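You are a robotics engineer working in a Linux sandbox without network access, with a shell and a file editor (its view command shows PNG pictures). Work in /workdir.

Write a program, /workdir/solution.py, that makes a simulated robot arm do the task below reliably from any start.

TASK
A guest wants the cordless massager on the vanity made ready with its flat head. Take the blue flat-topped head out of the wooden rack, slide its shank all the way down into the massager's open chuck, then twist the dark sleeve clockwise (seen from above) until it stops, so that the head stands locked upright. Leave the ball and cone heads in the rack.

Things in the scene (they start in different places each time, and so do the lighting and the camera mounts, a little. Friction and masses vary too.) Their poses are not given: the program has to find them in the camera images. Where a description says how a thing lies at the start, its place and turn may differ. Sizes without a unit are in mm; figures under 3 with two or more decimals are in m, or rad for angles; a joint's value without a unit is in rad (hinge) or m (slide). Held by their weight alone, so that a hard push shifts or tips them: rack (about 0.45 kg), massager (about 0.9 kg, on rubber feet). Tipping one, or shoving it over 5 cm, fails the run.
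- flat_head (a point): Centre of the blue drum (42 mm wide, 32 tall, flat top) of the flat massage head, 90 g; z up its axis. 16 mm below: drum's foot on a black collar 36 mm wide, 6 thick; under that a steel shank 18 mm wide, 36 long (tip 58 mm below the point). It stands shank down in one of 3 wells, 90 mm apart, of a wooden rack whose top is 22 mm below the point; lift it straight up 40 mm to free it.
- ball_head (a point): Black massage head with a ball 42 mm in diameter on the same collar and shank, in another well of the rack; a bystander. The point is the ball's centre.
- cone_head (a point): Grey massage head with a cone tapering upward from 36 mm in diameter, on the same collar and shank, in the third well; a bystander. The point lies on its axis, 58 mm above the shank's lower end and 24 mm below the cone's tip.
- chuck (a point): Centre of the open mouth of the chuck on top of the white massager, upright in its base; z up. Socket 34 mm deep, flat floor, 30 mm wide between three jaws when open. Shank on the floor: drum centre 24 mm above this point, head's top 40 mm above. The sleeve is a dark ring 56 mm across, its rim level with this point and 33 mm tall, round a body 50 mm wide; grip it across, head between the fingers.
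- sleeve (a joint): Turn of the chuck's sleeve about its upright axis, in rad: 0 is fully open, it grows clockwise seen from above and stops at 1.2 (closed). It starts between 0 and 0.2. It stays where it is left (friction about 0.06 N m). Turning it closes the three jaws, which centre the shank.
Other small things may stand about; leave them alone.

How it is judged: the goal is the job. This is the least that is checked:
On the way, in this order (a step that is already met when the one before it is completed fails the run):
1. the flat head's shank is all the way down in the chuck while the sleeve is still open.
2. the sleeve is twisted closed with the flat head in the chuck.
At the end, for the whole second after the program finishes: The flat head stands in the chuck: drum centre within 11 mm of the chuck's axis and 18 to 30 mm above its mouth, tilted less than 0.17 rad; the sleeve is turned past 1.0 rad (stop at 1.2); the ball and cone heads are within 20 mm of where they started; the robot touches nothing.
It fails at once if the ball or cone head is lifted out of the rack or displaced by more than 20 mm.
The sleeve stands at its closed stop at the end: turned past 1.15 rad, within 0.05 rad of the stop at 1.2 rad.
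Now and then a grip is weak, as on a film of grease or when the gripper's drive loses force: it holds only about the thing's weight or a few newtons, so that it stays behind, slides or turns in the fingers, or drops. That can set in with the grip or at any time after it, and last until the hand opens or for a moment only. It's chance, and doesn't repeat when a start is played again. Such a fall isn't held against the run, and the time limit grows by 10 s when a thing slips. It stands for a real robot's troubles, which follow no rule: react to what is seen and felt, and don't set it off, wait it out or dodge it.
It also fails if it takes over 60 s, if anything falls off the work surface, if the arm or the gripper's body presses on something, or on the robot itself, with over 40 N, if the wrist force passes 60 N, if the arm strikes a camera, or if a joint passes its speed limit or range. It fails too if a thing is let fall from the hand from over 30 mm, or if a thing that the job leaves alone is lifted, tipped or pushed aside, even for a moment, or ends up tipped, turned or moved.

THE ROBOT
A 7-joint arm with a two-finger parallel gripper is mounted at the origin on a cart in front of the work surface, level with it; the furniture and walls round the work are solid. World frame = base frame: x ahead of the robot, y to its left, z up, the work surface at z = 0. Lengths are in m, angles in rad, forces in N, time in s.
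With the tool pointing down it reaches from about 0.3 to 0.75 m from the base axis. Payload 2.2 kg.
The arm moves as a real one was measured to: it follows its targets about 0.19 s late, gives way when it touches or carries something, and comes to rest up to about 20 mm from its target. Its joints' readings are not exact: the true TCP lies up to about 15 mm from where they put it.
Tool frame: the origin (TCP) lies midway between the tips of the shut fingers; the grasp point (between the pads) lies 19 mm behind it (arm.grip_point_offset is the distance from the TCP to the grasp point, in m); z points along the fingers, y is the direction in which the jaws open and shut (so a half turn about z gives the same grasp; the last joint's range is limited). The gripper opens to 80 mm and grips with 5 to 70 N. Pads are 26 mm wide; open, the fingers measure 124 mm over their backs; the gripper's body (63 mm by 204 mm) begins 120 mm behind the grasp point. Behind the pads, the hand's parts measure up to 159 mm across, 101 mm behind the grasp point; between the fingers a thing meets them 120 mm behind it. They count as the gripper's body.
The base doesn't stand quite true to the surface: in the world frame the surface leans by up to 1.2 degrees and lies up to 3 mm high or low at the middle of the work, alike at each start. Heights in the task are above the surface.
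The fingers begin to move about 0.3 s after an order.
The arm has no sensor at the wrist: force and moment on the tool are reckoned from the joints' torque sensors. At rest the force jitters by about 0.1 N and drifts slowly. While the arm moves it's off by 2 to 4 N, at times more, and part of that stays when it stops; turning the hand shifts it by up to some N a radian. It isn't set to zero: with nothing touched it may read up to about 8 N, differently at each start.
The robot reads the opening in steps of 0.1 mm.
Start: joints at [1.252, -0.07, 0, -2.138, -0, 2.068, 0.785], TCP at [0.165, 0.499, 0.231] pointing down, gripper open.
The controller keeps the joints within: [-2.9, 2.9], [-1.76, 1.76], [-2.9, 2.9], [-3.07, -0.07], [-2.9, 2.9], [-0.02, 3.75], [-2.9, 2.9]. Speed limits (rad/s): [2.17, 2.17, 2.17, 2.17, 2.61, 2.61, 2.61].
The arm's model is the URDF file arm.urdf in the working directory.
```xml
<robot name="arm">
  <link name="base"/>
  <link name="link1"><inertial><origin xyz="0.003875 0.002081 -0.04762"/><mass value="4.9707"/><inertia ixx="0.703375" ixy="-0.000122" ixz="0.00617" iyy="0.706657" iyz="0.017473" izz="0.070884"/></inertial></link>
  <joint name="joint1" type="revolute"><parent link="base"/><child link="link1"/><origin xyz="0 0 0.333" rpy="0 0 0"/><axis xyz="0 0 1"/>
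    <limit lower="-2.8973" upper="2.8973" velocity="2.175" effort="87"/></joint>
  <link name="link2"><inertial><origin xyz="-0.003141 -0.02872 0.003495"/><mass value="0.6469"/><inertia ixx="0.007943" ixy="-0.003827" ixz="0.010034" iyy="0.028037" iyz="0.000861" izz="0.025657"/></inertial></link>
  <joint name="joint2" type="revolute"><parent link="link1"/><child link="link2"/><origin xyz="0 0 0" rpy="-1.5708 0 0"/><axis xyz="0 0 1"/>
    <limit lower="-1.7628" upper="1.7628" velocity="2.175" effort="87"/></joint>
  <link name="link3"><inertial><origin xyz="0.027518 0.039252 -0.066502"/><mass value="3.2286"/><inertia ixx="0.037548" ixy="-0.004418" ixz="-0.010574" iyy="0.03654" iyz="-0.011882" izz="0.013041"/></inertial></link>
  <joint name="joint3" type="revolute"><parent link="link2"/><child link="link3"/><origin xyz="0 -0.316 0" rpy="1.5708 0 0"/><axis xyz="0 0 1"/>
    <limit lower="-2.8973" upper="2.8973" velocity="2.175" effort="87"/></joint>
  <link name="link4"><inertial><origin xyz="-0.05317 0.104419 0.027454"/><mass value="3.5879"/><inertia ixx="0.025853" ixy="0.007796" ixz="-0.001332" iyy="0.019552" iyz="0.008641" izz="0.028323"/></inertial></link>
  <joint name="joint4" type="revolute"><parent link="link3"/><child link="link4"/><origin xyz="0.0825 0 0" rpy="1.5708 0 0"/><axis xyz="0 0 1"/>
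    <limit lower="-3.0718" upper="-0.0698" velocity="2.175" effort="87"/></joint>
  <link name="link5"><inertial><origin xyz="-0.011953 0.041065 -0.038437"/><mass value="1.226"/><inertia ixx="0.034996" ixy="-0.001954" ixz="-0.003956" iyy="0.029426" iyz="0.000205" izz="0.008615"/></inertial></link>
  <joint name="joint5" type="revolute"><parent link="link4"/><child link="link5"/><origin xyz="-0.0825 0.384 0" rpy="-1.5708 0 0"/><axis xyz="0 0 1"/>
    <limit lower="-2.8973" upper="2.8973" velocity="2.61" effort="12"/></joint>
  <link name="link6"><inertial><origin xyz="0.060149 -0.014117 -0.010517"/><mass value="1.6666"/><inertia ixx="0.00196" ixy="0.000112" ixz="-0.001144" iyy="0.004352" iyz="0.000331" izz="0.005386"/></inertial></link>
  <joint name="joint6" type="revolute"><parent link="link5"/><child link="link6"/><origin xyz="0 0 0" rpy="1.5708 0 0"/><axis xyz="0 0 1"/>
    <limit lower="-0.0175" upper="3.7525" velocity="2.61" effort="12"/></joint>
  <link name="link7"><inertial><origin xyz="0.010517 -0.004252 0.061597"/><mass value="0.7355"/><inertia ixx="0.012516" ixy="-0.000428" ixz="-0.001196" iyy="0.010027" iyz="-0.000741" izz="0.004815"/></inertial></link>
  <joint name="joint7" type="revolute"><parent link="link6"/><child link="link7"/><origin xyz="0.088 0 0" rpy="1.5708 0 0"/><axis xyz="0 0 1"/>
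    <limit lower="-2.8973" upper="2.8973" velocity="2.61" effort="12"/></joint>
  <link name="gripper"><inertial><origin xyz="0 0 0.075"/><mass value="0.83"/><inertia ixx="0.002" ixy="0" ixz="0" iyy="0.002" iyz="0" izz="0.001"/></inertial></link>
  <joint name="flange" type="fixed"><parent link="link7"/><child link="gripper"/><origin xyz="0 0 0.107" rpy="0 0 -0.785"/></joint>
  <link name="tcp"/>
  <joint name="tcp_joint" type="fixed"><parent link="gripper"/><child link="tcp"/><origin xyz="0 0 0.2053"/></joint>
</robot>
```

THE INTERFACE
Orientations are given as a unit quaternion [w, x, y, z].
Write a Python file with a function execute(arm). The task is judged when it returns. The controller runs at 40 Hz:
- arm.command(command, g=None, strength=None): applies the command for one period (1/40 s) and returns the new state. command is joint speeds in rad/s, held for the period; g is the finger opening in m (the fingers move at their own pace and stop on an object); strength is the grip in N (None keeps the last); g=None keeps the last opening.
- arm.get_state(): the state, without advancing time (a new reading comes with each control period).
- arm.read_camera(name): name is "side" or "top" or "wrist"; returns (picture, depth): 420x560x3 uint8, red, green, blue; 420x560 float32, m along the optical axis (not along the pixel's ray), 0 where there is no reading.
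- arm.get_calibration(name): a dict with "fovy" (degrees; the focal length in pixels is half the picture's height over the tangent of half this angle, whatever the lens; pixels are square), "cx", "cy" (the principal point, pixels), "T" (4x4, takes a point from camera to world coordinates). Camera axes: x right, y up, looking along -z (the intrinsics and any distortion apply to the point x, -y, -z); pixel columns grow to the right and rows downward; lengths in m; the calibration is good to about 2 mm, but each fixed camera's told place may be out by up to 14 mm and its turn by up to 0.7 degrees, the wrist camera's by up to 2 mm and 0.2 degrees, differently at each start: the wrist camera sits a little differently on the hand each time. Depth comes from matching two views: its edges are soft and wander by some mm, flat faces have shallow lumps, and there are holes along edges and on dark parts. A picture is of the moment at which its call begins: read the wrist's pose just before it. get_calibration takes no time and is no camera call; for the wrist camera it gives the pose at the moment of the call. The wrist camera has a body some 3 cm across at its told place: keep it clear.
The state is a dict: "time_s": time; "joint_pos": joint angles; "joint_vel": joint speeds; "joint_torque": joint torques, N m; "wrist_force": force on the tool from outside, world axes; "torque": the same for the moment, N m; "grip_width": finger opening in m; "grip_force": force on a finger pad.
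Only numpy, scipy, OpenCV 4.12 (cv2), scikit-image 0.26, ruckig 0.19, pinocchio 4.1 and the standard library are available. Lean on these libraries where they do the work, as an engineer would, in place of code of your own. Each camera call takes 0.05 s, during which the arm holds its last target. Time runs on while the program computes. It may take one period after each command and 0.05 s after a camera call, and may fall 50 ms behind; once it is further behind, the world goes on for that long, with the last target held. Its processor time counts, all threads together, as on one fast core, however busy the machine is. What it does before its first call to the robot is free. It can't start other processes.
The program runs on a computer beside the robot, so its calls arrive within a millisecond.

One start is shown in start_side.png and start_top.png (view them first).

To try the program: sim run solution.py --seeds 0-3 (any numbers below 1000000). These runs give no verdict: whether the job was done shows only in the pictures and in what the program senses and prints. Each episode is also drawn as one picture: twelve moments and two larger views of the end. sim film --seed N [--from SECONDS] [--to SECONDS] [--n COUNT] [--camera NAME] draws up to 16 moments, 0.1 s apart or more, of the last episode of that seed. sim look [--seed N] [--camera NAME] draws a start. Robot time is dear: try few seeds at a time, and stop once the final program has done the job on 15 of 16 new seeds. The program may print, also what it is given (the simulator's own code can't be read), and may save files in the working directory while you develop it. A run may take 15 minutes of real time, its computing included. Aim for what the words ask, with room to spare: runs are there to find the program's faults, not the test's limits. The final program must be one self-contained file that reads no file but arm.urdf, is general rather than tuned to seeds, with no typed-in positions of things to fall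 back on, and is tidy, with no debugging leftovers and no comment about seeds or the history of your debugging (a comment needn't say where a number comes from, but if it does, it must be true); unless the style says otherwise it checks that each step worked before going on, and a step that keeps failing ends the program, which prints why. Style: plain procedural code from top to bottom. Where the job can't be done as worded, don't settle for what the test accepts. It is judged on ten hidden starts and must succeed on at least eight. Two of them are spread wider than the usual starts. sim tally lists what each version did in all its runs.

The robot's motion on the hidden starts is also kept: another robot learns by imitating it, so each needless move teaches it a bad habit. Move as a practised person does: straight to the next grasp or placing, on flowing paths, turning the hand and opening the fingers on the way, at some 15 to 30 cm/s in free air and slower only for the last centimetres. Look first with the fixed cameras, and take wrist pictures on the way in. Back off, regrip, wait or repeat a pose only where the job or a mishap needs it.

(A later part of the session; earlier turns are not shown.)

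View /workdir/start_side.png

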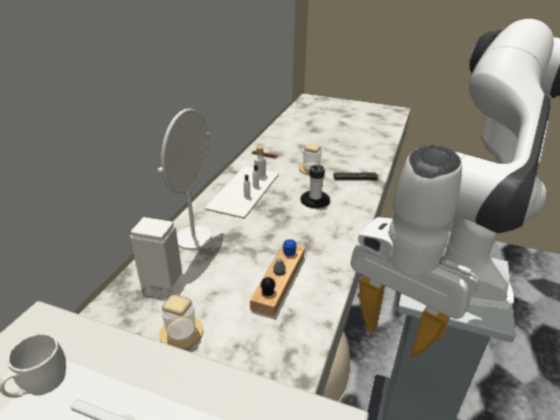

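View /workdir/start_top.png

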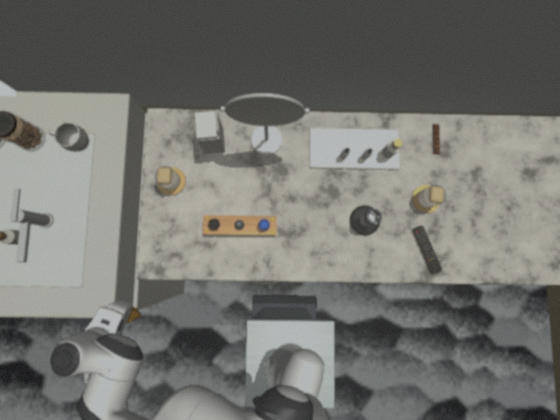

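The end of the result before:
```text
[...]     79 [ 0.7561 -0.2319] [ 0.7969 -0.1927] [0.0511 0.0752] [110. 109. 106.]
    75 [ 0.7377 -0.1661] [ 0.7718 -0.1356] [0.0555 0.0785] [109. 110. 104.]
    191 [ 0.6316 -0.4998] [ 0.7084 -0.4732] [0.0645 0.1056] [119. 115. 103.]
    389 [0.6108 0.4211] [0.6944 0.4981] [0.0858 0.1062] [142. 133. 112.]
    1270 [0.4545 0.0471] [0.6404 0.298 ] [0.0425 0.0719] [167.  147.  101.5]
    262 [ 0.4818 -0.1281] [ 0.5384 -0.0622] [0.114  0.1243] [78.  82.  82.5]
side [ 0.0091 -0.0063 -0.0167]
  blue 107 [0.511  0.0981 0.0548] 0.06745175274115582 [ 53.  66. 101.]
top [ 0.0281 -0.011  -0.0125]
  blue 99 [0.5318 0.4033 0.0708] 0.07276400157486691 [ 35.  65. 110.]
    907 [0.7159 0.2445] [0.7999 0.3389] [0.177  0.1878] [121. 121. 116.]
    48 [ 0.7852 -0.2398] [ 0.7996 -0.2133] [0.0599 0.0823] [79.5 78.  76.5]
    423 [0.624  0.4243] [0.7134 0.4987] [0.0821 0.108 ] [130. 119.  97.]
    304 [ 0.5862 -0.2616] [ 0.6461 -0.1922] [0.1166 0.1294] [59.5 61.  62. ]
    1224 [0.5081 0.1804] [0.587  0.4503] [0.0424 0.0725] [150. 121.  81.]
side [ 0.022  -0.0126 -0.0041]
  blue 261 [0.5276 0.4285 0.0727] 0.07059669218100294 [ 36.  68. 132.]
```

```bash
cd /workdir; cat > dev/ex.py <<'E'
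import numpy as np, pickle, time, cv2, pinocchio as pin
from scipy import ndimage as ni
model=pin.buildModelFromUrdf('arm.urdf'); data=model.createData(); TCP=model.getFrameId('tcp')
def fk(q):
    pin.framesForwardKinematics(model,data,q); return data.oMf[TCP].homogeneous.copy()
def down(y):
    c,s=np.cos(y),np.sin(y); return np.array([[c,s,0],[s,-c,0],[0,0,-1.]])
def ik(q,p,R):
    for _ in range(3):
        T=fk(q); e=np.r_[p-T[:3,3],pin.log3(R@T[:3,:3].T)]
        J=pin.computeFrameJacobian(model,data,q,TCP,pin.LOCAL_WORLD_ALIGNED)
        J=np.vstack([J,[0,0,.1,0,0,0,0]]); e=np.r_[e,-.1*q[2]]
        q=q+np.linalg.solve(J.T@J+1e-5*np.eye(7),J.T@e)
    return q
def cloud(c,z):
    f=210/np.tan(np.radians(c['fovy'])/2)
    v,u=np.mgrid[:420,:560]
    P=np.stack([(u-c['cx'])/f*z,-(v-c['cy'])/f*z,-z],-1)
    return P@c['T'][:3,:3].T+c['T'][:3,3]
def execute(arm):
    c=arm.get_calibration('top'); p,z=arm.read_camera('top'); P=cloud(c,z)
    f=p.astype(float); m=(z>0)&(P[...,0]>.33)&(P[...,0]<.7)&(abs(P[...,1])<.5)
    head=np.median(P[m&((f[...,2]-f[...,:2].max(-1))/(f[...,2]+10)>.25)],0)
    ch=np.median(P[m&(P[...,2]>.09)&(f.max(-1)<80)&(abs(P[...,1])<.38)],0)
    s=arm.get_state(); S=dict(q=s['joint_pos'].copy()); T=fk(S['q']); print(T,head,ch)
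    S['x']=np.r_[T[:3,3],np.arctan2(T[1,0],T[0,0])]
    log=[];pics=[]
    def go(x,d,hold=1.0):
        x=np.array(x);x0=S['x'];n=int(d*40)
        for i in range(1,n+int(hold*40)+1):
            u=min(1,i/n);u=u**3*(10-15*u+6*u*u);y=x0+(x-x0)*u
            q=ik(S['q'],y[:3],down(y[3])); s=arm.command((q-S['q'])*40);S['q']=q
            log.append((s,q,y))
        S['x']=x
        c=arm.get_calibration('wrist'); pics.append((c,*arm.read_camera('wrist'),fk(s['joint_pos'])))
    go([head[0]-.06,head[1]+.04,.2,.5],2)
    go([head[0],head[1],.13,.3],1)
    go([head[0],head[1],.095,.3],1)
    go([head[0],head[1],.22,.3],1)
    go([ch[0]-.02,ch[1]+.1,.22,.3],1.5)
    go([ch[0]-.02,ch[1],.21,.3],1)
    go([ch[0],ch[1],.17,.3],1)
    go([ch[0]+.003,ch[1],.17,.3],.5)
    go([ch[0]+.003,ch[1]+.003,.17,.3],.5)
    go([ch[0],ch[1],.17,-.9],1.5)
    pickle.dump((log,pics,head,ch),open('/workdir/dev/ex_%d.pkl'%(head[1]*1000),'wb'))
E
sim run dev/ex.py --seeds 0-1; ls dev pics .
```

```text
seed 0: ran (22.85 s)
  peaks (forces smoothed over 0.04 s; joint_speed as a share of its limit): {'wrist_N': 1.41, 'joint_speed': 0.55}
  printed:
    [[ 3.13403384e-01  9.49618856e-01 -1.53195765e-03  1.64446841e-01]
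     [ 9.49607591e-01 -3.13407128e-01 -4.62547586e-03  4.98278022e-01]
     [-4.87256554e-03 -5.11882681e-06 -9.99988129e-01  2.28478153e-01]
     [ 0.00000000e+00  0.00000000e+00  0.00000000e+00  1.00000000e+00]] [0.56136956 0.13845033 0.0812332 ] [ 0.50100852 -0.20821302  0.12778681]
seed 1: ran (22.85 s)
  peaks (forces smoothed over 0.04 s; joint_speed as a share of its limit): {'wrist_N': 1.74, 'joint_speed': 0.55}
  printed:
    [[ 3.13402994e-01  9.49618981e-01 -1.53423987e-03  1.64445128e-01]
     [ 9.49607700e-01 -3.13406749e-01 -4.62870225e-03  4.98277678e-01]
     [-4.87634464e-03 -6.27685249e-06 -9.99988111e-01  2.28477439e-01]
     [ 0.00000000e+00  0.00000000e+00  0.00000000e+00  1.00000000e+00]] [0.61661882 0.1698455  0.06219942] [ 0.54715739 -0.27831104  0.1143823 ]
seed 0 drawn, picture: /workdir/pics/film_10_0.png
seed 1 drawn, picture: /workdir/pics/film_10_1.png
2 run
.:
arm.urdf
dev
pics
start_side.png
start_top.png

dev:
a.png
cap.py
cap_1799214988570.pkl
cap_1799214988917.pkl
cap_1799214988987.pkl
cap_1799214989022.pkl
cap_1799214997422.pkl
cap_1799214997466.pkl
cap_1799214997528.pkl
cap_1799214998172.pkl
ex.py
ex_138.pkl
ex_169.pkl
u.py
v.py

pics:
film_10_0.png
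film_10_1.png
```

```bash
cd /workdir; python3 -c "import matplotlib; print('mpl')"; cat > dev/v.py <<'E'
from u import *
from ex import fk,down,pin
ims=[]
for f in ('dev/ex_138.pkl','dev/ex_169.pkl'):
    log,pics,head,ch=pickle.load(open(f,'rb'))
    for i in range(0,len(log),8 if '138' in f else 40):
        s,q,y=log[i];T=fk(s['joint_pos'])
        print('%5.2f'%s['time_s'],np.round(y*1e3).astype(int),np.round((T[:3,3]-y[:3])*1e3,1),np.round((s['joint_pos']-q)*1e3).astype(int),np.round(s['wrist_force'],1),np.round(s['torque'][2],2),np.round(s['joint_torque'][6],2))
    print(np.linalg.inv(pics[0][3])@pics[0][0]['T'])
    ims.append(pics)
p=ims[0]
cv2.imwrite('dev/a.png',np.vstack([np.hstack([p[i][1][...,::-1] for i in (0,1,2)]),np.hstack([hm(p[i][0],p[i][2],-.01,.15) for i in (0,1,2)]),np.hstack([p[i][1][...,::-1] for i in (4,5,6)]),np.hstack([hm(p[i][0],p[i][2],.08,.15) for i in (4,5,6)])]))
E
python3 dev/v.py
```

View /workdir/dev/a.png

```text
 0.07 [ 164  498  228 1252] [-0.  0. -0.] [ 0  4  0  6  0 -7  0] [ 1.9  1.9 -3.1] -0.12 -0.11
 0.28 [ 168  494  228 1243] [-4.   3.8  0.3] [10 11  0 14  0 -9  1] [ 1.8  1.9 -3.1] -0.13 -0.08
 0.47 [ 187  477  227 1201] [-20.1  20.2   1.3] [ 53  40  -3  50   0 -17   5] [ 0.4  2.3 -3.5] -0.1 -0.01
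 0.68 [ 225  441  223 1117] [-37.4  41.   -0.4] [107  80  -6  93   0 -30  18] [-0.   3.3 -4. ] -0.12 -0.29
 0.88 [279 390 219 997] [-48.7  56.8   0.1] [155  88 -10 101   0 -36  45] [ 0.9  3.6 -2.9] -0.16 -0.78
 1.07 [341 331 214 858] [-53.4  62.5   2.2] [183  52 -15  67   0 -36  56] [ 1.8  2.6 -3.6] -0.13 -0.76
 1.27 [402 273 208 723] [-51.5  57.8   3.2] [177  -1 -18  12   0 -30  49] [ 3.5  1.9 -2.5] -0.16 -0.75
 1.48 [452 225 204 611] [-46.8  42.9   4.9] [141 -56 -20 -47   0 -15  33] [ 3.8  1.5 -3.8] -0.19 -0.76
 1.68 [485 194 201 537] [-37.8  24.5   3.2] [ 93 -74 -20 -76   0   0  20] [ 4.4  1.6 -4.4] -0.24 -0.79
 1.88 [499 180 200 504] [-21.7   9.    0.8] [ 50 -48 -20 -54   0   3  16] [ 5.2  0.7 -4.5] -0.26 -0.8
 2.08 [501 178 200 500] [-8.4 -0.1 -1.8] [ 25 -18 -20 -26   0   4  16] [ 5.  1. -5.] -0.24 -0.68
 2.27 [501 178 200 500] [-5.3 -0.4 -2.3] [ 22  -9 -20 -17   0   4  16] [ 4.   1.5 -5.3] -0.21 -0.55
 2.48 [501 178 200 500] [-4.9 -0.3 -1.9] [ 22  -9 -20 -16   0   4  16] [ 4.   1.4 -5.6] -0.22 -0.59
 2.67 [501 178 200 500] [-4.9 -0.2 -1.9] [ 22  -9 -20 -16   0   4  16] [ 4.1  1.4 -5.6] -0.22 -0.6
 2.88 [501 178 200 500] [-4.9 -0.2 -1.9] [ 22  -9 -20 -16   0   4  16] [ 4.1  1.4 -5.6] -0.22 -0.59
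 3.12 [501 178 200 500] [-4.9 -0.2 -1.8] [ 22  -9 -20 -16   0   4  16] [ 4.2  1.4 -5.7] -0.22 -0.6
 3.33 [506 175 194 484] [-9.6  2.9  3.6] [ 31 -25 -20 -20   0  -8   9] [ 4.2  1.3 -5.5] -0.22 -0.5
 3.52 [523 164 175 428] [-23.2  11.1  19.2] [ 53 -74 -20 -38   0 -38 -18] [ 3.1  2.7 -3.7] -0.2 0.05
 3.73 [545 149 149 355] [-29.3  12.6  26.8] [  57 -104  -20  -60    0  -43  -48] [ 3.7  0.8 -4. ] -0.2 0.35
 3.92 [559 140 133 308] [-22.5   5.8  16.7] [ 40 -77 -20 -57   0 -22 -47] [ 3.8  0.1 -3.3] -0.19 0.33
 4.12 [561 138 130 300] [-10.4  -2.    0.2] [ 22 -23 -20 -29   0  -2 -32] [ 4.9 -0.2 -3.6] -0.22 0.32
 4.33 [561 138 130 300] [-5.6 -2.7 -3.5] [ 19  -5 -20 -15   0   1 -24] [ 4.6  0.3 -4. ] -0.22 0.31
 4.53 [561 138 130 300] [-3.8 -2.2 -1.9] [ 19  -5 -20 -11   0   1 -22] [ 4.6 -0.1 -4.2] -0.21 0.31
 4.72 [561 138 130 300] [-3.7 -2.2 -1.8] [ 19  -5 -20 -11   0   1 -22] [ 4.4 -0.1 -4.3] -0.22 0.32
 4.92 [561 138 130 300] [-3.7 -2.2 -1.8] [ 19  -5 -20 -11   0   1 -22] [ 4.5 -0.2 -4.4] -0.22 0.34
 5.17 [561 138 130 300] [-3.7 -2.2 -1.8] [ 19  -5 -20 -11   0   1 -22] [ 4.4 -0.2 -4.3] -0.21 0.29
 5.38 [561 138 127 300] [-3.7 -2.2  1. ] [ 19  -9 -20  -8   0  -6 -22] [ 4.4 -0.1 -4.3] -0.22 0.32
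 5.58 [561 138 117 300] [-3.8 -2.2  9.9] [ 19 -22 -20  -1   0 -27 -22] [ 4.6 -0.2 -3.8] -0.22 0.31
 5.78 [561 138 105 300] [-2.2 -1.9 14.8] [ 19 -25 -20   8   0 -40 -22] [ 4.9 -0.3 -3. ] -0.23 0.28
 5.97 [561 138  96 300] [-0.3 -1.5  9.8] [ 19 -12 -20  13   0 -34 -22] [ 5.4 -0.7 -3. ] -0.26 0.26
 6.17 [561 138  95 300] [ 0.3 -1.5  1.8] [ 19   4 -20  14   0 -20 -22] [ 5.5  0.3 -4. ] -0.26 0.28
 6.38 [561 138  95 300] [ 0.6 -1.4  0.2] [ 19   7 -20  14   0 -17 -21] [ 5.8  0.  -3.9] -0.27 0.25
 6.58 [561 138  95 300] [ 0.7 -1.4  0.2] [ 19   7 -20  14   0 -16 -21] [ 5.6 -0.  -3.8] -0.27 0.24
 6.78 [561 138  95 300] [ 0.7 -1.4  0.2] [ 19   7 -20  14   0 -16 -21] [ 5.6 -0.  -3.8] -0.27 0.28
 6.97 [561 138  95 300] [ 0.7 -1.4  0.2] [ 19   7 -20  14   0 -16 -21] [ 5.6  0.  -3.8] -0.27 0.29
 7.22 [561 138  95 300] [ 0.7 -1.4  0.2] [ 19   7 -20  14   0 -16 -21] [ 5.6  0.  -3.8] -0.27 0.27
 7.42 [561 138 105 300] [ 0.7 -1.4 -9.6] [ 19  23 -20   8   0   6 -21] [ 5.6  0.  -3.9] -0.27 0.26
 7.62 [561 138 140 300] [  2.8  -0.8 -41. ] [ 19  70 -20 -19   0  86 -21] [ 5.7  0.3 -6.6] -0.29 0.23
 7.83 [561 138 186 300] [  6.9   0.4 -56. ] [ 19  84 -20 -43   0 134 -21] [ 5.7 -0.2 -6.1] -0.27 0.28
 8.03 [561 138 215 300] [  8.    0.9 -35.5] [ 19  47 -20 -37   0  98 -21] [ 5.4 -0.2 -3.7] -0.27 0.28
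 8.22 [561 138 220 300] [ 6.6  0.7 -7.2] [ 18   8 -20 -14   0  43 -21] [ 4.8 -0.4 -2.6] -0.25 0.27
 8.43 [561 138 220 300] [ 5.4  0.5 -2.6] [ 19   2 -20 -10   0  31 -21] [ 4.6 -0.8 -3. ] -0.24 0.28
 8.62 [561 138 220 300] [ 5.   0.4 -2.7] [ 19   2 -20 -10   0  30 -21] [ 4.9 -0.8 -3.2] -0.25 0.26
 8.82 [561 138 220 300] [ 5.   0.3 -2.7] [ 19   2 -20 -10   0  30 -21] [ 4.9 -0.7 -3.1] -0.24 0.31
 9.03 [561 138 220 300] [ 5.   0.4 -2.7] [ 19   2 -20 -10   0  30 -21] [ 4.9 -0.8 -3. ] -0.24 0.28
 9.28 [561 138 220 300] [ 5.   0.4 -2.7] [ 19   2 -20 -10   0  30 -21] [ 4.9 -0.7 -3. ] -0.24 0.25
 9.47 [559 132 220 300] [ 7.1  6.9 -2.7] [ 29  12 -20   4   0  26 -11] [ 5.  -0.8 -3. ] -0.24 0.23
 9.68 [550 103 220 300] [16.8 30.4 -3.2] [ 66  56 -20  59   0  13  34] [ 4.4 -0.2 -2.1] -0.2 -0.36
 9.88 [534  53 220 300] [28.9 53.1 -6.1] [107 107 -20 115   0  -3 100] [ 5.8  0.5 -2.7] -0.27 -0.82
10.07 [514  -8 220 300] [33.8 59.1 -5.7] [128 116 -20 124   0 -14 128] [ 5.6  1.2 -3.9] -0.27 -0.86
10.28 [496 -62 220 300] [29.4 48.9 -3.2] [119  89 -20  96   0 -19 121] [ 6.  -1.9 -3.9] -0.3 -0.83
10.47 [485 -97 220 300] [18.7 29.  -2. ] [ 82  56 -20  60   0 -21  86] [ 5.8  0.5 -4.1] -0.32 -0.83
10.68 [ 481 -108  220  300] [ 8.2  8.4 -1.9] [ 39  36 -20  38   0 -20  43] [ 5.5 -1.1 -3.3] -0.31 -0.77
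10.88 [ 481 -108  220  300] [ 4.3  0.5 -2.4] [ 22  29 -20  30   0 -19  24] [ 5.3 -0.1 -2.4] -0.28 -0.79
11.07 [ 481 -108  220  300] [ 4.1  0.9 -2.7] [ 22  29 -19  29   0 -18  24] [ 5.5  0.1 -2.6] -0.29 -0.81
11.28 [ 481 -108  220  300] [ 4.1  0.9 -2.7] [ 22  29 -19  29   0 -17  24] [ 5.4  0.  -2.7] -0.28 -0.82
11.47 [ 481 -108  220  300] [ 4.1  0.9 -2.7] [ 22  29 -19  29   0 -17  24] [ 5.4  0.  -2.7] -0.28 -0.81
11.68 [ 481 -108  220  300] [ 4.1  0.9 -2.7] [ 22  29 -19  29   0 -17  24] [ 5.4 -0.  -2.7] -0.28 -0.81
11.93 [ 481 -110  220  300] [ 4.1  2.5 -2.6] [ 25  28 -19  28   0 -18  27] [ 5.3  0.1 -2.7] -0.28 -0.85
12.12 [ 481 -128  218  300] [ 4.2 19.4 -0.7] [ 58  13 -19  17   0 -20  58] [ 5.6  0.9 -2.8] -0.28 -0.88
12.32 [ 481 -163  215  300] [ 1.8 37.2  3.2] [ 90 -20 -19 -11   0 -20  89] [ 4.5  2.5 -2.9] -0.23 -0.81
12.53 [ 481 -195  211  300] [-4.3 34.7  3.8] [ 79 -47 -19 -43   0  -9  79] [ 5.7  0.4 -3.3] -0.31 -0.83
12.72 [ 481 -208  210  300] [-7.4 16.   0.7] [ 42 -35 -19 -38   0  -2  44] [ 5.4 -0.1 -3.5] -0.3 -0.79
12.93 [ 481 -208  210  300] [-6.2  4.2 -1.9] [ 21 -14 -19 -20   0  -1  24] [ 5.9 -0.2 -3.3] -0.32 -0.83
13.12 [ 481 -208  210  300] [-4.9  3.7 -2. ] [ 21 -10 -19 -15   0  -1  23] [ 5.8  0.  -3. ] -0.3 -0.82
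13.32 [ 481 -208  210  300] [-4.6  3.6 -1.7] [ 21 -10 -19 -15   0  -1  23] [ 5.6 -0.3 -3.2] -0.29 -0.86
13.53 [ 481 -208  210  300] [-4.6  3.6 -1.7] [ 21 -10 -19 -15   0  -1  23] [ 5.6 -0.2 -3.1] -0.29 -0.83
13.72 [ 481 -208  210  300] [-4.6  3.6 -1.7] [ 21 -10 -19 -15   0  -1  23] [ 5.6 -0.3 -3.2] -0.3 -0.79
13.97 [ 481 -208  209  300] [-5.   3.6 -1.1] [ 21 -11 -19 -15   0  -2  23] [ 5.6 -0.2 -3.1] -0.29 -0.83
14.18 [ 485 -208  202  300] [-8.5  3.6  5.8] [ 18 -28 -18 -16   0 -18  20] [ 5.4 -0.2 -2.8] -0.3 -0.77
14.38 [ 492 -208  188  300] [-12.1   3.2  14. ] [ 13 -48 -17 -19   0 -33  15] [ 5.1 -0.8 -2. ] -0.27 -0.69
14.57 [ 498 -208  175  300] [-12.7   2.5  12.7] [  8 -48 -13 -24   0 -29  10] [ 4.8 -1.5 -2.5] -0.24 -0.55
14.78 [ 501 -208  170  300] [-9.9  1.8  3.4] [  7 -27 -11 -23   0 -11   9] [ 5.2 -0.7 -3.8] -0.26 -0.52
14.97 [ 501 -208  170  300] [-7.1  1.1 -2.4] [  6 -10 -10 -17   0  -2   9] [ 5.2 -1.  -3.6] -0.26 -0.5
15.18 [ 501 -208  170  300] [-6.   0.7 -1.7] [  6  -8 -10 -14   0  -2   9] [ 4.5 -1.1 -3.4] -0.22 -0.46
15.38 [ 501 -208  170  300] [-5.7  0.5 -1.4] [  6  -8 -10 -13   0  -2   9] [ 4.6 -1.2 -3.5] -0.23 -0.47
15.57 [ 501 -208  170  300] [-5.7  0.5 -1.4] [  6  -8 -10 -13   0  -2   9] [ 4.6 -1.3 -3.5] -0.23 -0.46
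15.78 [ 501 -208  170  300] [-5.7  0.5 -1.4] [  6  -8 -10 -13   0  -2   9] [ 4.6 -1.2 -3.6] -0.24 -0.48
16.02 [ 501 -208  170  300] [-6.   0.5 -1.4] [  6  -9 -10 -14   0  -2   8] [ 4.7 -1.3 -3.5] -0.24 -0.45
16.23 [ 503 -208  170  300] [-7.8  0.5 -1.2] [  5 -14  -9 -20   0  -1   7] [ 4.6 -1.2 -3.6] -0.24 -0.48
16.43 [ 504 -208  170  300] [-7.1  0.5 -0.6] [  4 -15  -9 -19   0   0   7] [ 4.1 -1.2 -3.6] -0.21 -0.43
16.62 [ 504 -208  170  300] [-6.3  0.3 -0.7] [  4 -12  -8 -17   0   0   7] [ 4.4 -1.1 -3.7] -0.22 -0.45
16.82 [ 504 -208  170  300] [-6.2  0.3 -0.8] [  4 -12  -8 -16   0   0   7] [ 4.4 -1.  -3.8] -0.22 -0.44
17.02 [ 504 -208  170  300] [-6.1  0.3 -0.8] [  4 -12  -8 -16   0   0   7] [ 4.4 -1.1 -3.8] -0.23 -0.42
17.23 [ 504 -208  170  300] [-6.1  0.3 -0.8] [  4 -12  -8 -16   0   0   7] [ 4.4 -1.1 -3.8] -0.22 -0.46
17.48 [ 504 -208  170  300] [-6.1  0.3 -0.8] [  4 -12  -8 -16   0   0   7] [ 4.4 -1.  -3.8] -0.22 -0.41
17.68 [ 504 -207  170  300] [-6.1 -0.9 -0.8] [  2 -10  -8 -14   0   0   4] [ 4.3 -1.2 -3.8] -0.22 -0.41
17.88 [ 504 -205  170  300] [-5.7 -1.7 -0.8] [  1  -9  -8 -12   0  -1   2] [ 4.3 -1.  -4. ] -0.21 -0.32
18.07 [ 504 -205  170  300] [-5.2 -0.5 -0.8] [  4  -8  -8 -12   0  -1   1] [ 5.  -1.1 -3.5] -0.25 -0.32
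18.27 [ 504 -205  170  300] [-5.1 -0.3 -0.8] [  4  -9  -8 -12   0  -1   1] [ 5.  -1.3 -3.5] -0.25 -0.34
18.48 [ 504 -205  170  300] [-5.1 -0.3 -0.8] [  4  -9  -8 -12   0  -1   1] [ 5.  -1.3 -3.5] -0.25 -0.39
18.68 [ 504 -205  170  300] [-5.1 -0.3 -0.8] [  4  -9  -8 -12   0  -1   1] [ 5.  -1.3 -3.5] -0.25 -0.35
18.88 [ 504 -205  170  300] [-5.1 -0.3 -0.8] [  4  -9  -8 -12   0  -1   1] [ 5.  -1.4 -3.5] -0.25 -0.37
19.12 [ 504 -205  170  294] [-5.1 -0.3 -0.8] [  4  -8  -8 -12   0  -1  -5] [ 5.  -1.4 -3.5] -0.25 -0.34
19.32 [ 504 -205  170  214] [-4.9 -0.1 -0.8] [  5  -8  -8 -12   0  -1 -82] [ 5.  -1.3 -3.6] -0.23 0.35
19.52 [ 503 -206  170   18] [-4.4  0.4 -0.8] [   6   -7   -8  -11    0   -1 -197] [ 5.5 -1.5 -3.5] -0.26 0.3
19.73 [ 503 -207  170 -263] [-3.7  1.1 -0.8] [   7   -6   -8   -9    0   -2 -280] [ 5.8 -2.  -2.3] -0.28 0.23
19.93 [ 502 -207  170 -553] [-3.   1.9 -0.8] [   9   -5   -8   -8    0   -2 -297] [ 5.4 -3.9 -2.9] -0.32 0.14
20.12 [ 501 -208  170 -776] [-2.4  2.4 -0.8] [  11   -4   -8   -7    0   -2 -241] [ 4.7 -4.2 -2.9] -0.31 0.11
20.32 [ 501 -208  170 -884] [-2.1  2.7 -0.8] [  11   -4   -8   -6    0   -2 -138] [ 4.3 -6.4 -3.6] -0.38 0.02
20.52 [ 501 -208  170 -900] [-2.1  2.7 -0.8] [ 11  -4  -8  -6   0  -2 -49] [ 5.  -7.6 -4. ] -0.44 0.03
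20.73 [ 501 -208  170 -900] [-2.1  2.7 -0.8] [ 11  -4  -8  -6   0  -2 -24] [ 5.1 -7.2 -4.1] -0.42 0.09
20.93 [ 501 -208  170 -900] [-2.1  2.7 -0.8] [ 11  -4  -8  -6   0  -2 -20] [ 4.9 -7.2 -4.1] -0.42 0.11
21.12 [ 501 -208  170 -900] [-2.1  2.7 -0.8] [ 11  -4  -8  -6   0  -2 -19] [ 4.9 -7.3 -4. ] -0.41 0.11
21.32 [ 501 -208  170 -900] [-2.1  2.7 -0.8] [ 11  -4  -8  -6   0  -2 -19] [ 4.9 -7.2 -4. ] -0.4 0.08
[[-0.0006  0.9627  0.2704  0.0812]
 [ 1.      0.0001  0.0016  0.0197]
 [ 0.0015  0.2704 -0.9627 -0.1856]
 [ 0.      0.      0.      1.    ]]
 0.07 [ 164  498  228 1252] [-0.  0. -0.] [ 0  4  0  6  0 -7  0] [-0.1 -3.  -0.8] -0.13 -0.07
 1.07 [370 347 214 858] [-63.7  55.8   2.2] [182   9 -15  20   0 -29  55] [-1.7 -1.9 -0.8] -0.08 -0.67
 2.08 [557 210 200 500] [-4.3 -0.4 -3.3] [ 22 -19 -20 -38   0  31   9] [-2.6 -3.3 -0.7] -0.18 -0.48
 3.12 [557 210 200 500] [ 0.4  0.2 -2.7] [ 20  -9 -20 -24   0  31   9] [-3.6 -2.8 -1.5] -0.16 -0.38
 4.12 [617 170 130 300] [-10.3  -3.2  -0.2] [ 20 -23 -20 -34   0   1 -32] [-3.  -2.3 -1.9] -0.14 0.38
 5.17 [617 170 130 300] [-3.3 -3.1 -1.5] [ 17  -6 -19 -13   0   2 -22] [-4.5 -2.5 -2.4] -0.19 0.34
 6.17 [617 170  95 300] [ 0.2 -2.3  1.5] [ 17   4 -19  13   0 -18 -22] [-4.4 -2.6 -0.4] -0.2 0.34
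 7.22 [617 170  95 300] [ 0.6 -2.2  0. ] [ 17   7 -19  13   0 -15 -21] [-4.8 -2.4 -0.2] -0.19 0.35
 8.22 [617 170 220 300] [ 6.7  0.1 -6.5] [ 17   5 -19 -15   0  42 -21] [-2.4 -2.  -0. ] -0.16 0.37
 9.28 [617 170 220 300] [ 5.3 -0.2 -2.2] [ 17   0 -19 -10   0  29 -21] [-2.9 -2.5 -0.7] -0.2 0.38
10.28 [ 544 -114  220  300] [31.2 65.4 -2.1] [144  79 -21  99   0 -37 147] [-2.5 -3.1 -0.8] -0.22 -0.77
11.28 [ 527 -178  220  300] [ 4.5 -0.6 -2.8] [ 20  28 -18  32   0 -19  21] [-1.7 -2.8 -1.2] -0.24 -0.76
12.32 [ 527 -233  215  300] [ 0.5 37.2  3. ] [ 79 -34 -18 -34   0 -10  79] [-2.  -1.7 -0.2] -0.2 -0.77
13.32 [ 527 -278  210  300] [-3.7  2.5 -1.7] [ 18 -10 -17 -18   0   5  22] [-3.9 -2.  -0.3] -0.17 -0.73
14.38 [ 538 -278  188  300] [-12.9   3.   13.8] [ 10 -47 -15 -26   0 -26  14] [-4.4 -2.6  0.4] -0.22 -0.67
15.38 [ 547 -278  170  300] [-5.8  0.6 -1.2] [  5  -9  -8 -14   0  -1   7] [-3.9 -2.2 -0.9] -0.18 -0.42
16.43 [ 550 -278  170  300] [-7.1  0.6 -0.4] [  4 -15  -8 -22   0   2   5] [-4.2 -2.8 -1. ] -0.22 -0.38
17.48 [ 550 -278  170  300] [-6.   0.5 -0.7] [  4 -12  -8 -18   0   2   5] [-4.7 -2.5 -0.7] -0.2 -0.37
18.48 [ 550 -275  170  300] [-4.8 -0.2 -0.7] [  4  -8  -8 -12   0   0   1] [-4.6 -3.  -0.4] -0.25 -0.28
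19.52 [ 549 -276  170   18] [-4.1  0.5 -0.7] [   6   -7   -8  -11    0    0 -197] [-4.4 -3.9 -1. ] -0.32 0.23
20.52 [ 547 -278  170 -900] [-1.8  2.8 -0.7] [ 11  -4  -8  -7   0  -1 -49] [-5.5 -0.6 -1.6] -0.45 0.01
[[-0.0006  0.9627  0.2704  0.0812]
 [ 1.      0.0001  0.0016  0.0197]
 [ 0.0015  0.2704 -0.9627 -0.1856]
 [ 0.      0.      0.      1.    ]]
Traceback (most recent call last):
  File "<string>", line 1, in <module>
    import matplotlib; print('mpl')
    ^^^^^^^^^^^^^^^^^
ModuleNotFoundError: No module named 'matplotlib'
```

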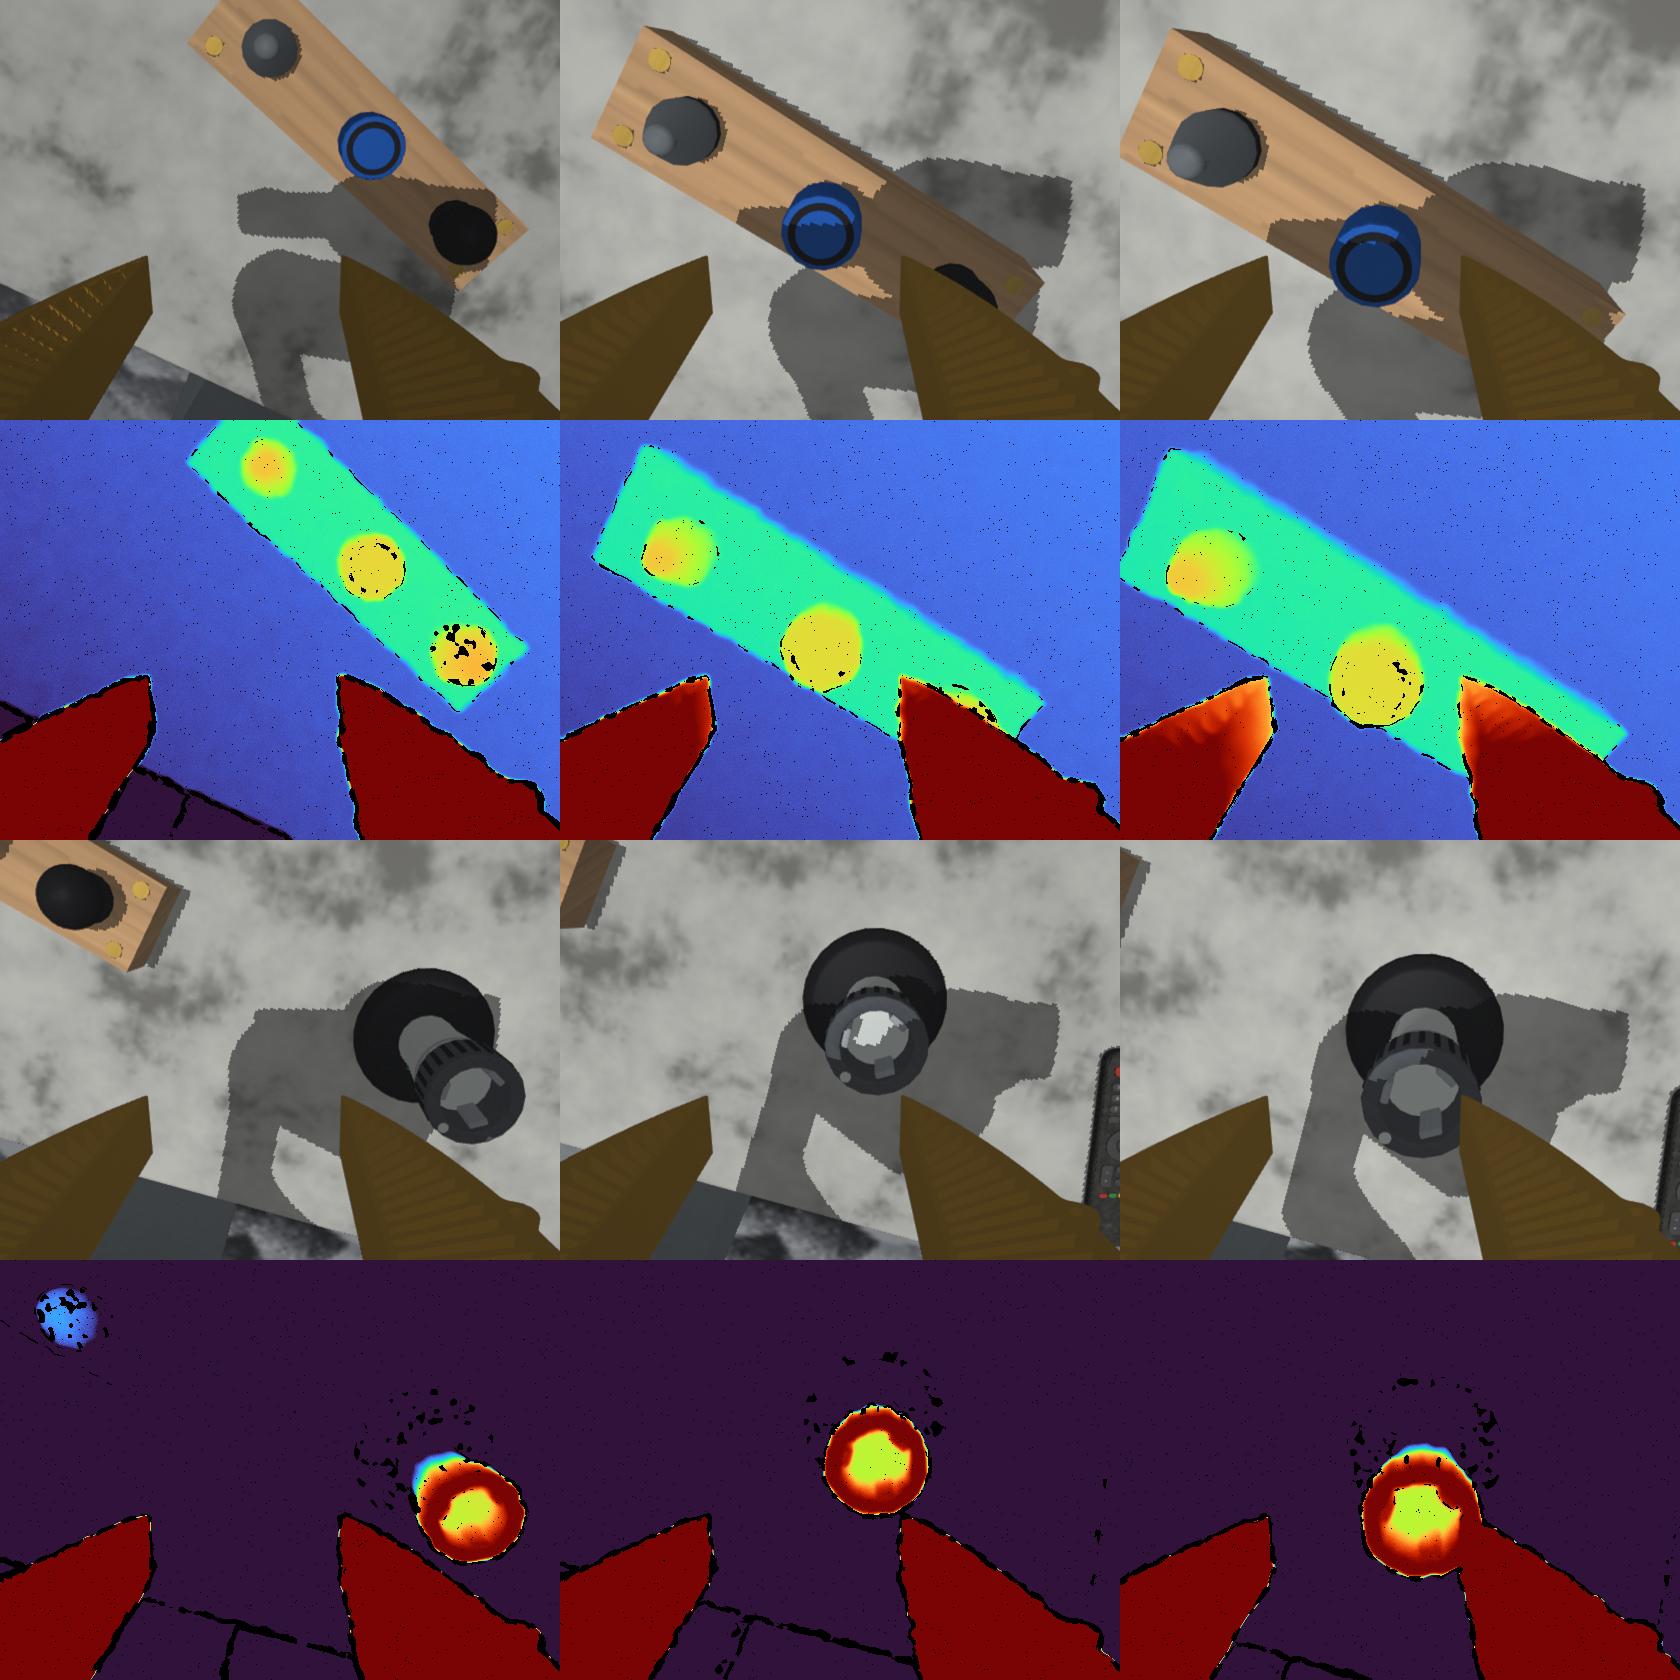

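```bash
cd /workdir; cat > dev/v.py <<'E'
from u import *
tiles=[]
for f in ('dev/ex_138.pkl','dev/ex_169.pkl'):
    log,pics,head,ch=pickle.load(open(f,'rb')); print(head,ch)
    row=[];row2=[]
    for i,(c,p,z,T) in enumerate(pics):
        P=cloud(c,z); F=p.astype(float)
        Q=P[(z>0)&(abs(P[...,2])<.03)][::7]; A=np.c_[Q[:,:2],np.ones(len(Q))]; k=np.ones(len(Q),bool)
        for t in (.01,.005,.003,.003):
            w=np.linalg.lstsq(A[k],Q[k,2],rcond=None)[0]; k=abs(A@w-Q[:,2])<t
        h=P[...,2]-P[...,:2]@w[:2]-w[2]
        fing=(F[...,0]-F[...,2])>.4*F[...,0]
        o=head if i<4 else ch
        m=(z>0)&(np.linalg.norm(P[...,:2]-o[:2],axis=-1)<.06)&~fing&(h>(.06 if i<4 else .12))&(h<(.09 if i<4 else .165))
        top=np.median(h[m&(h>np.percentile(h[m],80)-.003)]); k=m&(abs(h-top)<.003)
        (cx,cy),r=cv2.minEnclosingCircle(P[cv2.morphologyEx(k.astype('u1'),cv2.MORPH_OPEN,np.ones((3,3)))>0][:,:2].astype('f4')*1000)
        print(i,w,'top %.4f z %.4f sd %.4f'%(top,np.median(P[k][:,2]),h[k].std()),P[k].mean(0)[:2],round(cx,1),round(cy,1),round(r,1))
        if i in(4,5,6,9):
            v,u=[int(a.mean()) for a in np.nonzero(k)]; u=min(u,470)
            row.append(cv2.resize(np.clip(F[v-100:v+80,u-90:u+90,::-1]*1.7,0,255).astype('u1'),(450,450),interpolation=cv2.INTER_CUBIC))
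            row2.append(cv2.resize(hm(c,z,.115,.17)[v-100:v+80,u-90:u+90],(450,450),interpolation=0))
    tiles+=[np.hstack(row),np.hstack(row2)]
    c,p,z,T=pics[0]; P=(cloud(c,z)-T[:3,3])@T[:3,:3]
    for sg in (1,-1):
      for zz in (0.005,0,-.005,-.01,-.02,-.04,-.06):
        k=(z>0)&(abs(P[...,2]-zz)<.002)&(P[...,1]*sg>0)
        if k.sum()>3: print(sg,zz,np.percentile(P[k][:,:2],[2,98],axis=0).T.ravel())
cv2.imwrite('dev/a.png',np.vstack(tiles))
E
python3 dev/v.py
```

View /workdir/dev/a.png

```text
[0.5614 0.1385 0.0812] [ 0.501  -0.2082  0.1278]
0 [ 0.0338 -0.0141 -0.0079] top 0.0782 z 0.0875 sd 0.0009 [0.5668 0.1363] 566.5 136.0 20.1
1 [ 0.034  -0.0159 -0.009 ] top 0.0781 z 0.0862 sd 0.0009 [0.5681 0.1348] 566.3 134.3 20.5
2 [ 0.0336 -0.0153 -0.009 ] top 0.0781 z 0.0861 sd 0.0009 [0.5677 0.1354] 566.5 135.3 20.4
3 [ 0.0341 -0.0167 -0.0086] top 0.0780 z 0.0866 sd 0.0009 [0.5685 0.1335] 568.0 133.5 19.8
4 [ 0.0281 -0.0242 -0.0068] top 0.1395 z 0.1522 sd 0.0012 [ 0.5064 -0.2271] 505.1 -229.1 27.7
5 [ 0.0248 -0.0271 -0.0068] top 0.1396 z 0.1514 sd 0.0011 [ 0.5049 -0.2296] 503.1 -230.6 27.5
6 [ 0.0252 -0.0268 -0.0072] top 0.1397 z 0.1511 sd 0.0011 [ 0.5058 -0.2264] 504.2 -231.0 28.5
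7 [ 0.0251 -0.0268 -0.0072] top 0.1397 z 0.1511 sd 0.0011 [ 0.5057 -0.2266] 503.8 -230.8 28.3
8 [ 0.0252 -0.0269 -0.0072] top 0.1397 z 0.1511 sd 0.0011 [ 0.5058 -0.2258] 503.6 -229.8 27.8
9 [ 0.0304 -0.0262 -0.0097] top 0.1398 z 0.1514 sd 0.0010 [ 0.5038 -0.2323] 502.9 -230.4 27.6
1 0.005 [-0.0316  0.0088  0.0411  0.0722]
1 0 [-0.0401  0.0106  0.0408  0.0755]
1 -0.005 [-0.0338  0.0117  0.0406  0.1117]
1 -0.01 [-0.0296  0.0119  0.0405  0.0747]
1 -0.02 [-0.0189  0.0124  0.0398  0.062 ]
1 -0.04 [-0.0117  0.0128  0.04    0.0806]
1 -0.06 [-0.0086  0.0135  0.04    0.0733]
-1 0.005 [-0.0267  0.0085 -0.0648 -0.0425]
-1 0 [-0.019   0.0105 -0.0796 -0.0411]
-1 -0.005 [-0.0395  0.0114 -0.0768 -0.0398]
-1 -0.01 [-0.0168  0.012  -0.0655 -0.0392]
-1 -0.02 [-0.0154  0.0132 -0.0645 -0.0394]
-1 -0.04 [-0.0127  0.0129 -0.0623 -0.0386]
-1 -0.06 [-0.0108  0.0131 -0.0647 -0.0388]
[0.6166 0.1698 0.0622] [ 0.5472 -0.2783  0.1144]
0 [ 0.0354 -0.0165 -0.0091] top 0.0781 z 0.0891 sd 0.0010 [0.6372 0.1508] 632.2 180.3 51.8
1 [ 0.0352 -0.0189 -0.0099] top 0.0781 z 0.0878 sd 0.0009 [0.6377 0.1515] 628.4 178.5 52.4
2 [ 0.0351 -0.0183 -0.0101] top 0.0782 z 0.0876 sd 0.0009 [0.6377 0.1525] 627.5 179.2 52.0
3 [ 0.0355 -0.0195 -0.0097] top 0.0781 z 0.0882 sd 0.0010 [0.6377 0.1497] 628.3 178.0 53.3
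4 [ 0.0265 -0.0293 -0.0083] top 0.1397 z 0.1546 sd 0.0011 [ 0.5598 -0.2902] 558.1 -291.8 27.9
5 [ 0.0234 -0.0317 -0.0086] top 0.1397 z 0.1533 sd 0.0011 [ 0.5598 -0.2926] 557.4 -293.3 27.6
6 [ 0.0236 -0.0317 -0.009 ] top 0.1397 z 0.1530 sd 0.0010 [ 0.5598 -0.2913] 557.4 -292.1 27.9
7 [ 0.0235 -0.0317 -0.009 ] top 0.1397 z 0.1531 sd 0.0011 [ 0.5597 -0.2917] 557.8 -292.7 27.9
8 [ 0.0236 -0.0319 -0.009 ] top 0.1397 z 0.1530 sd 0.0011 [ 0.5597 -0.2906] 557.7 -292.0 27.6
9 [ 0.0268 -0.0302 -0.0104] top 0.1397 z 0.1532 sd 0.0010 [ 0.5607 -0.2948] 559.6 -293.0 27.5
1 0.005 [-0.0495  0.0083  0.0395  0.116 ]
1 0 [-0.0342  0.0106  0.039   0.0716]
1 -0.005 [-0.0444  0.0118  0.0379  0.1199]
1 -0.01 [-0.0253  0.0126  0.038   0.0746]
1 -0.02 [-0.0293  0.0133  0.0374  0.0707]
1 -0.04 [-0.0115  0.0135  0.0377  0.0685]
1 -0.06 [-0.0098  0.0135  0.038   0.0716]
-1 0.005 [-0.0351  0.0091 -0.0816 -0.0444]
-1 0 [-0.0331  0.0103 -0.091  -0.0431]
-1 -0.005 [-0.0282  0.0124 -0.0802 -0.0417]
-1 -0.01 [-0.026   0.0125 -0.0789 -0.0411]
-1 -0.02 [-0.0211  0.0132 -0.0689 -0.0407]
-1 -0.04 [-0.0149  0.0131 -0.0661 -0.0412]
-1 -0.06 [-0.0117  0.0132 -0.0659 -0.0411]
```

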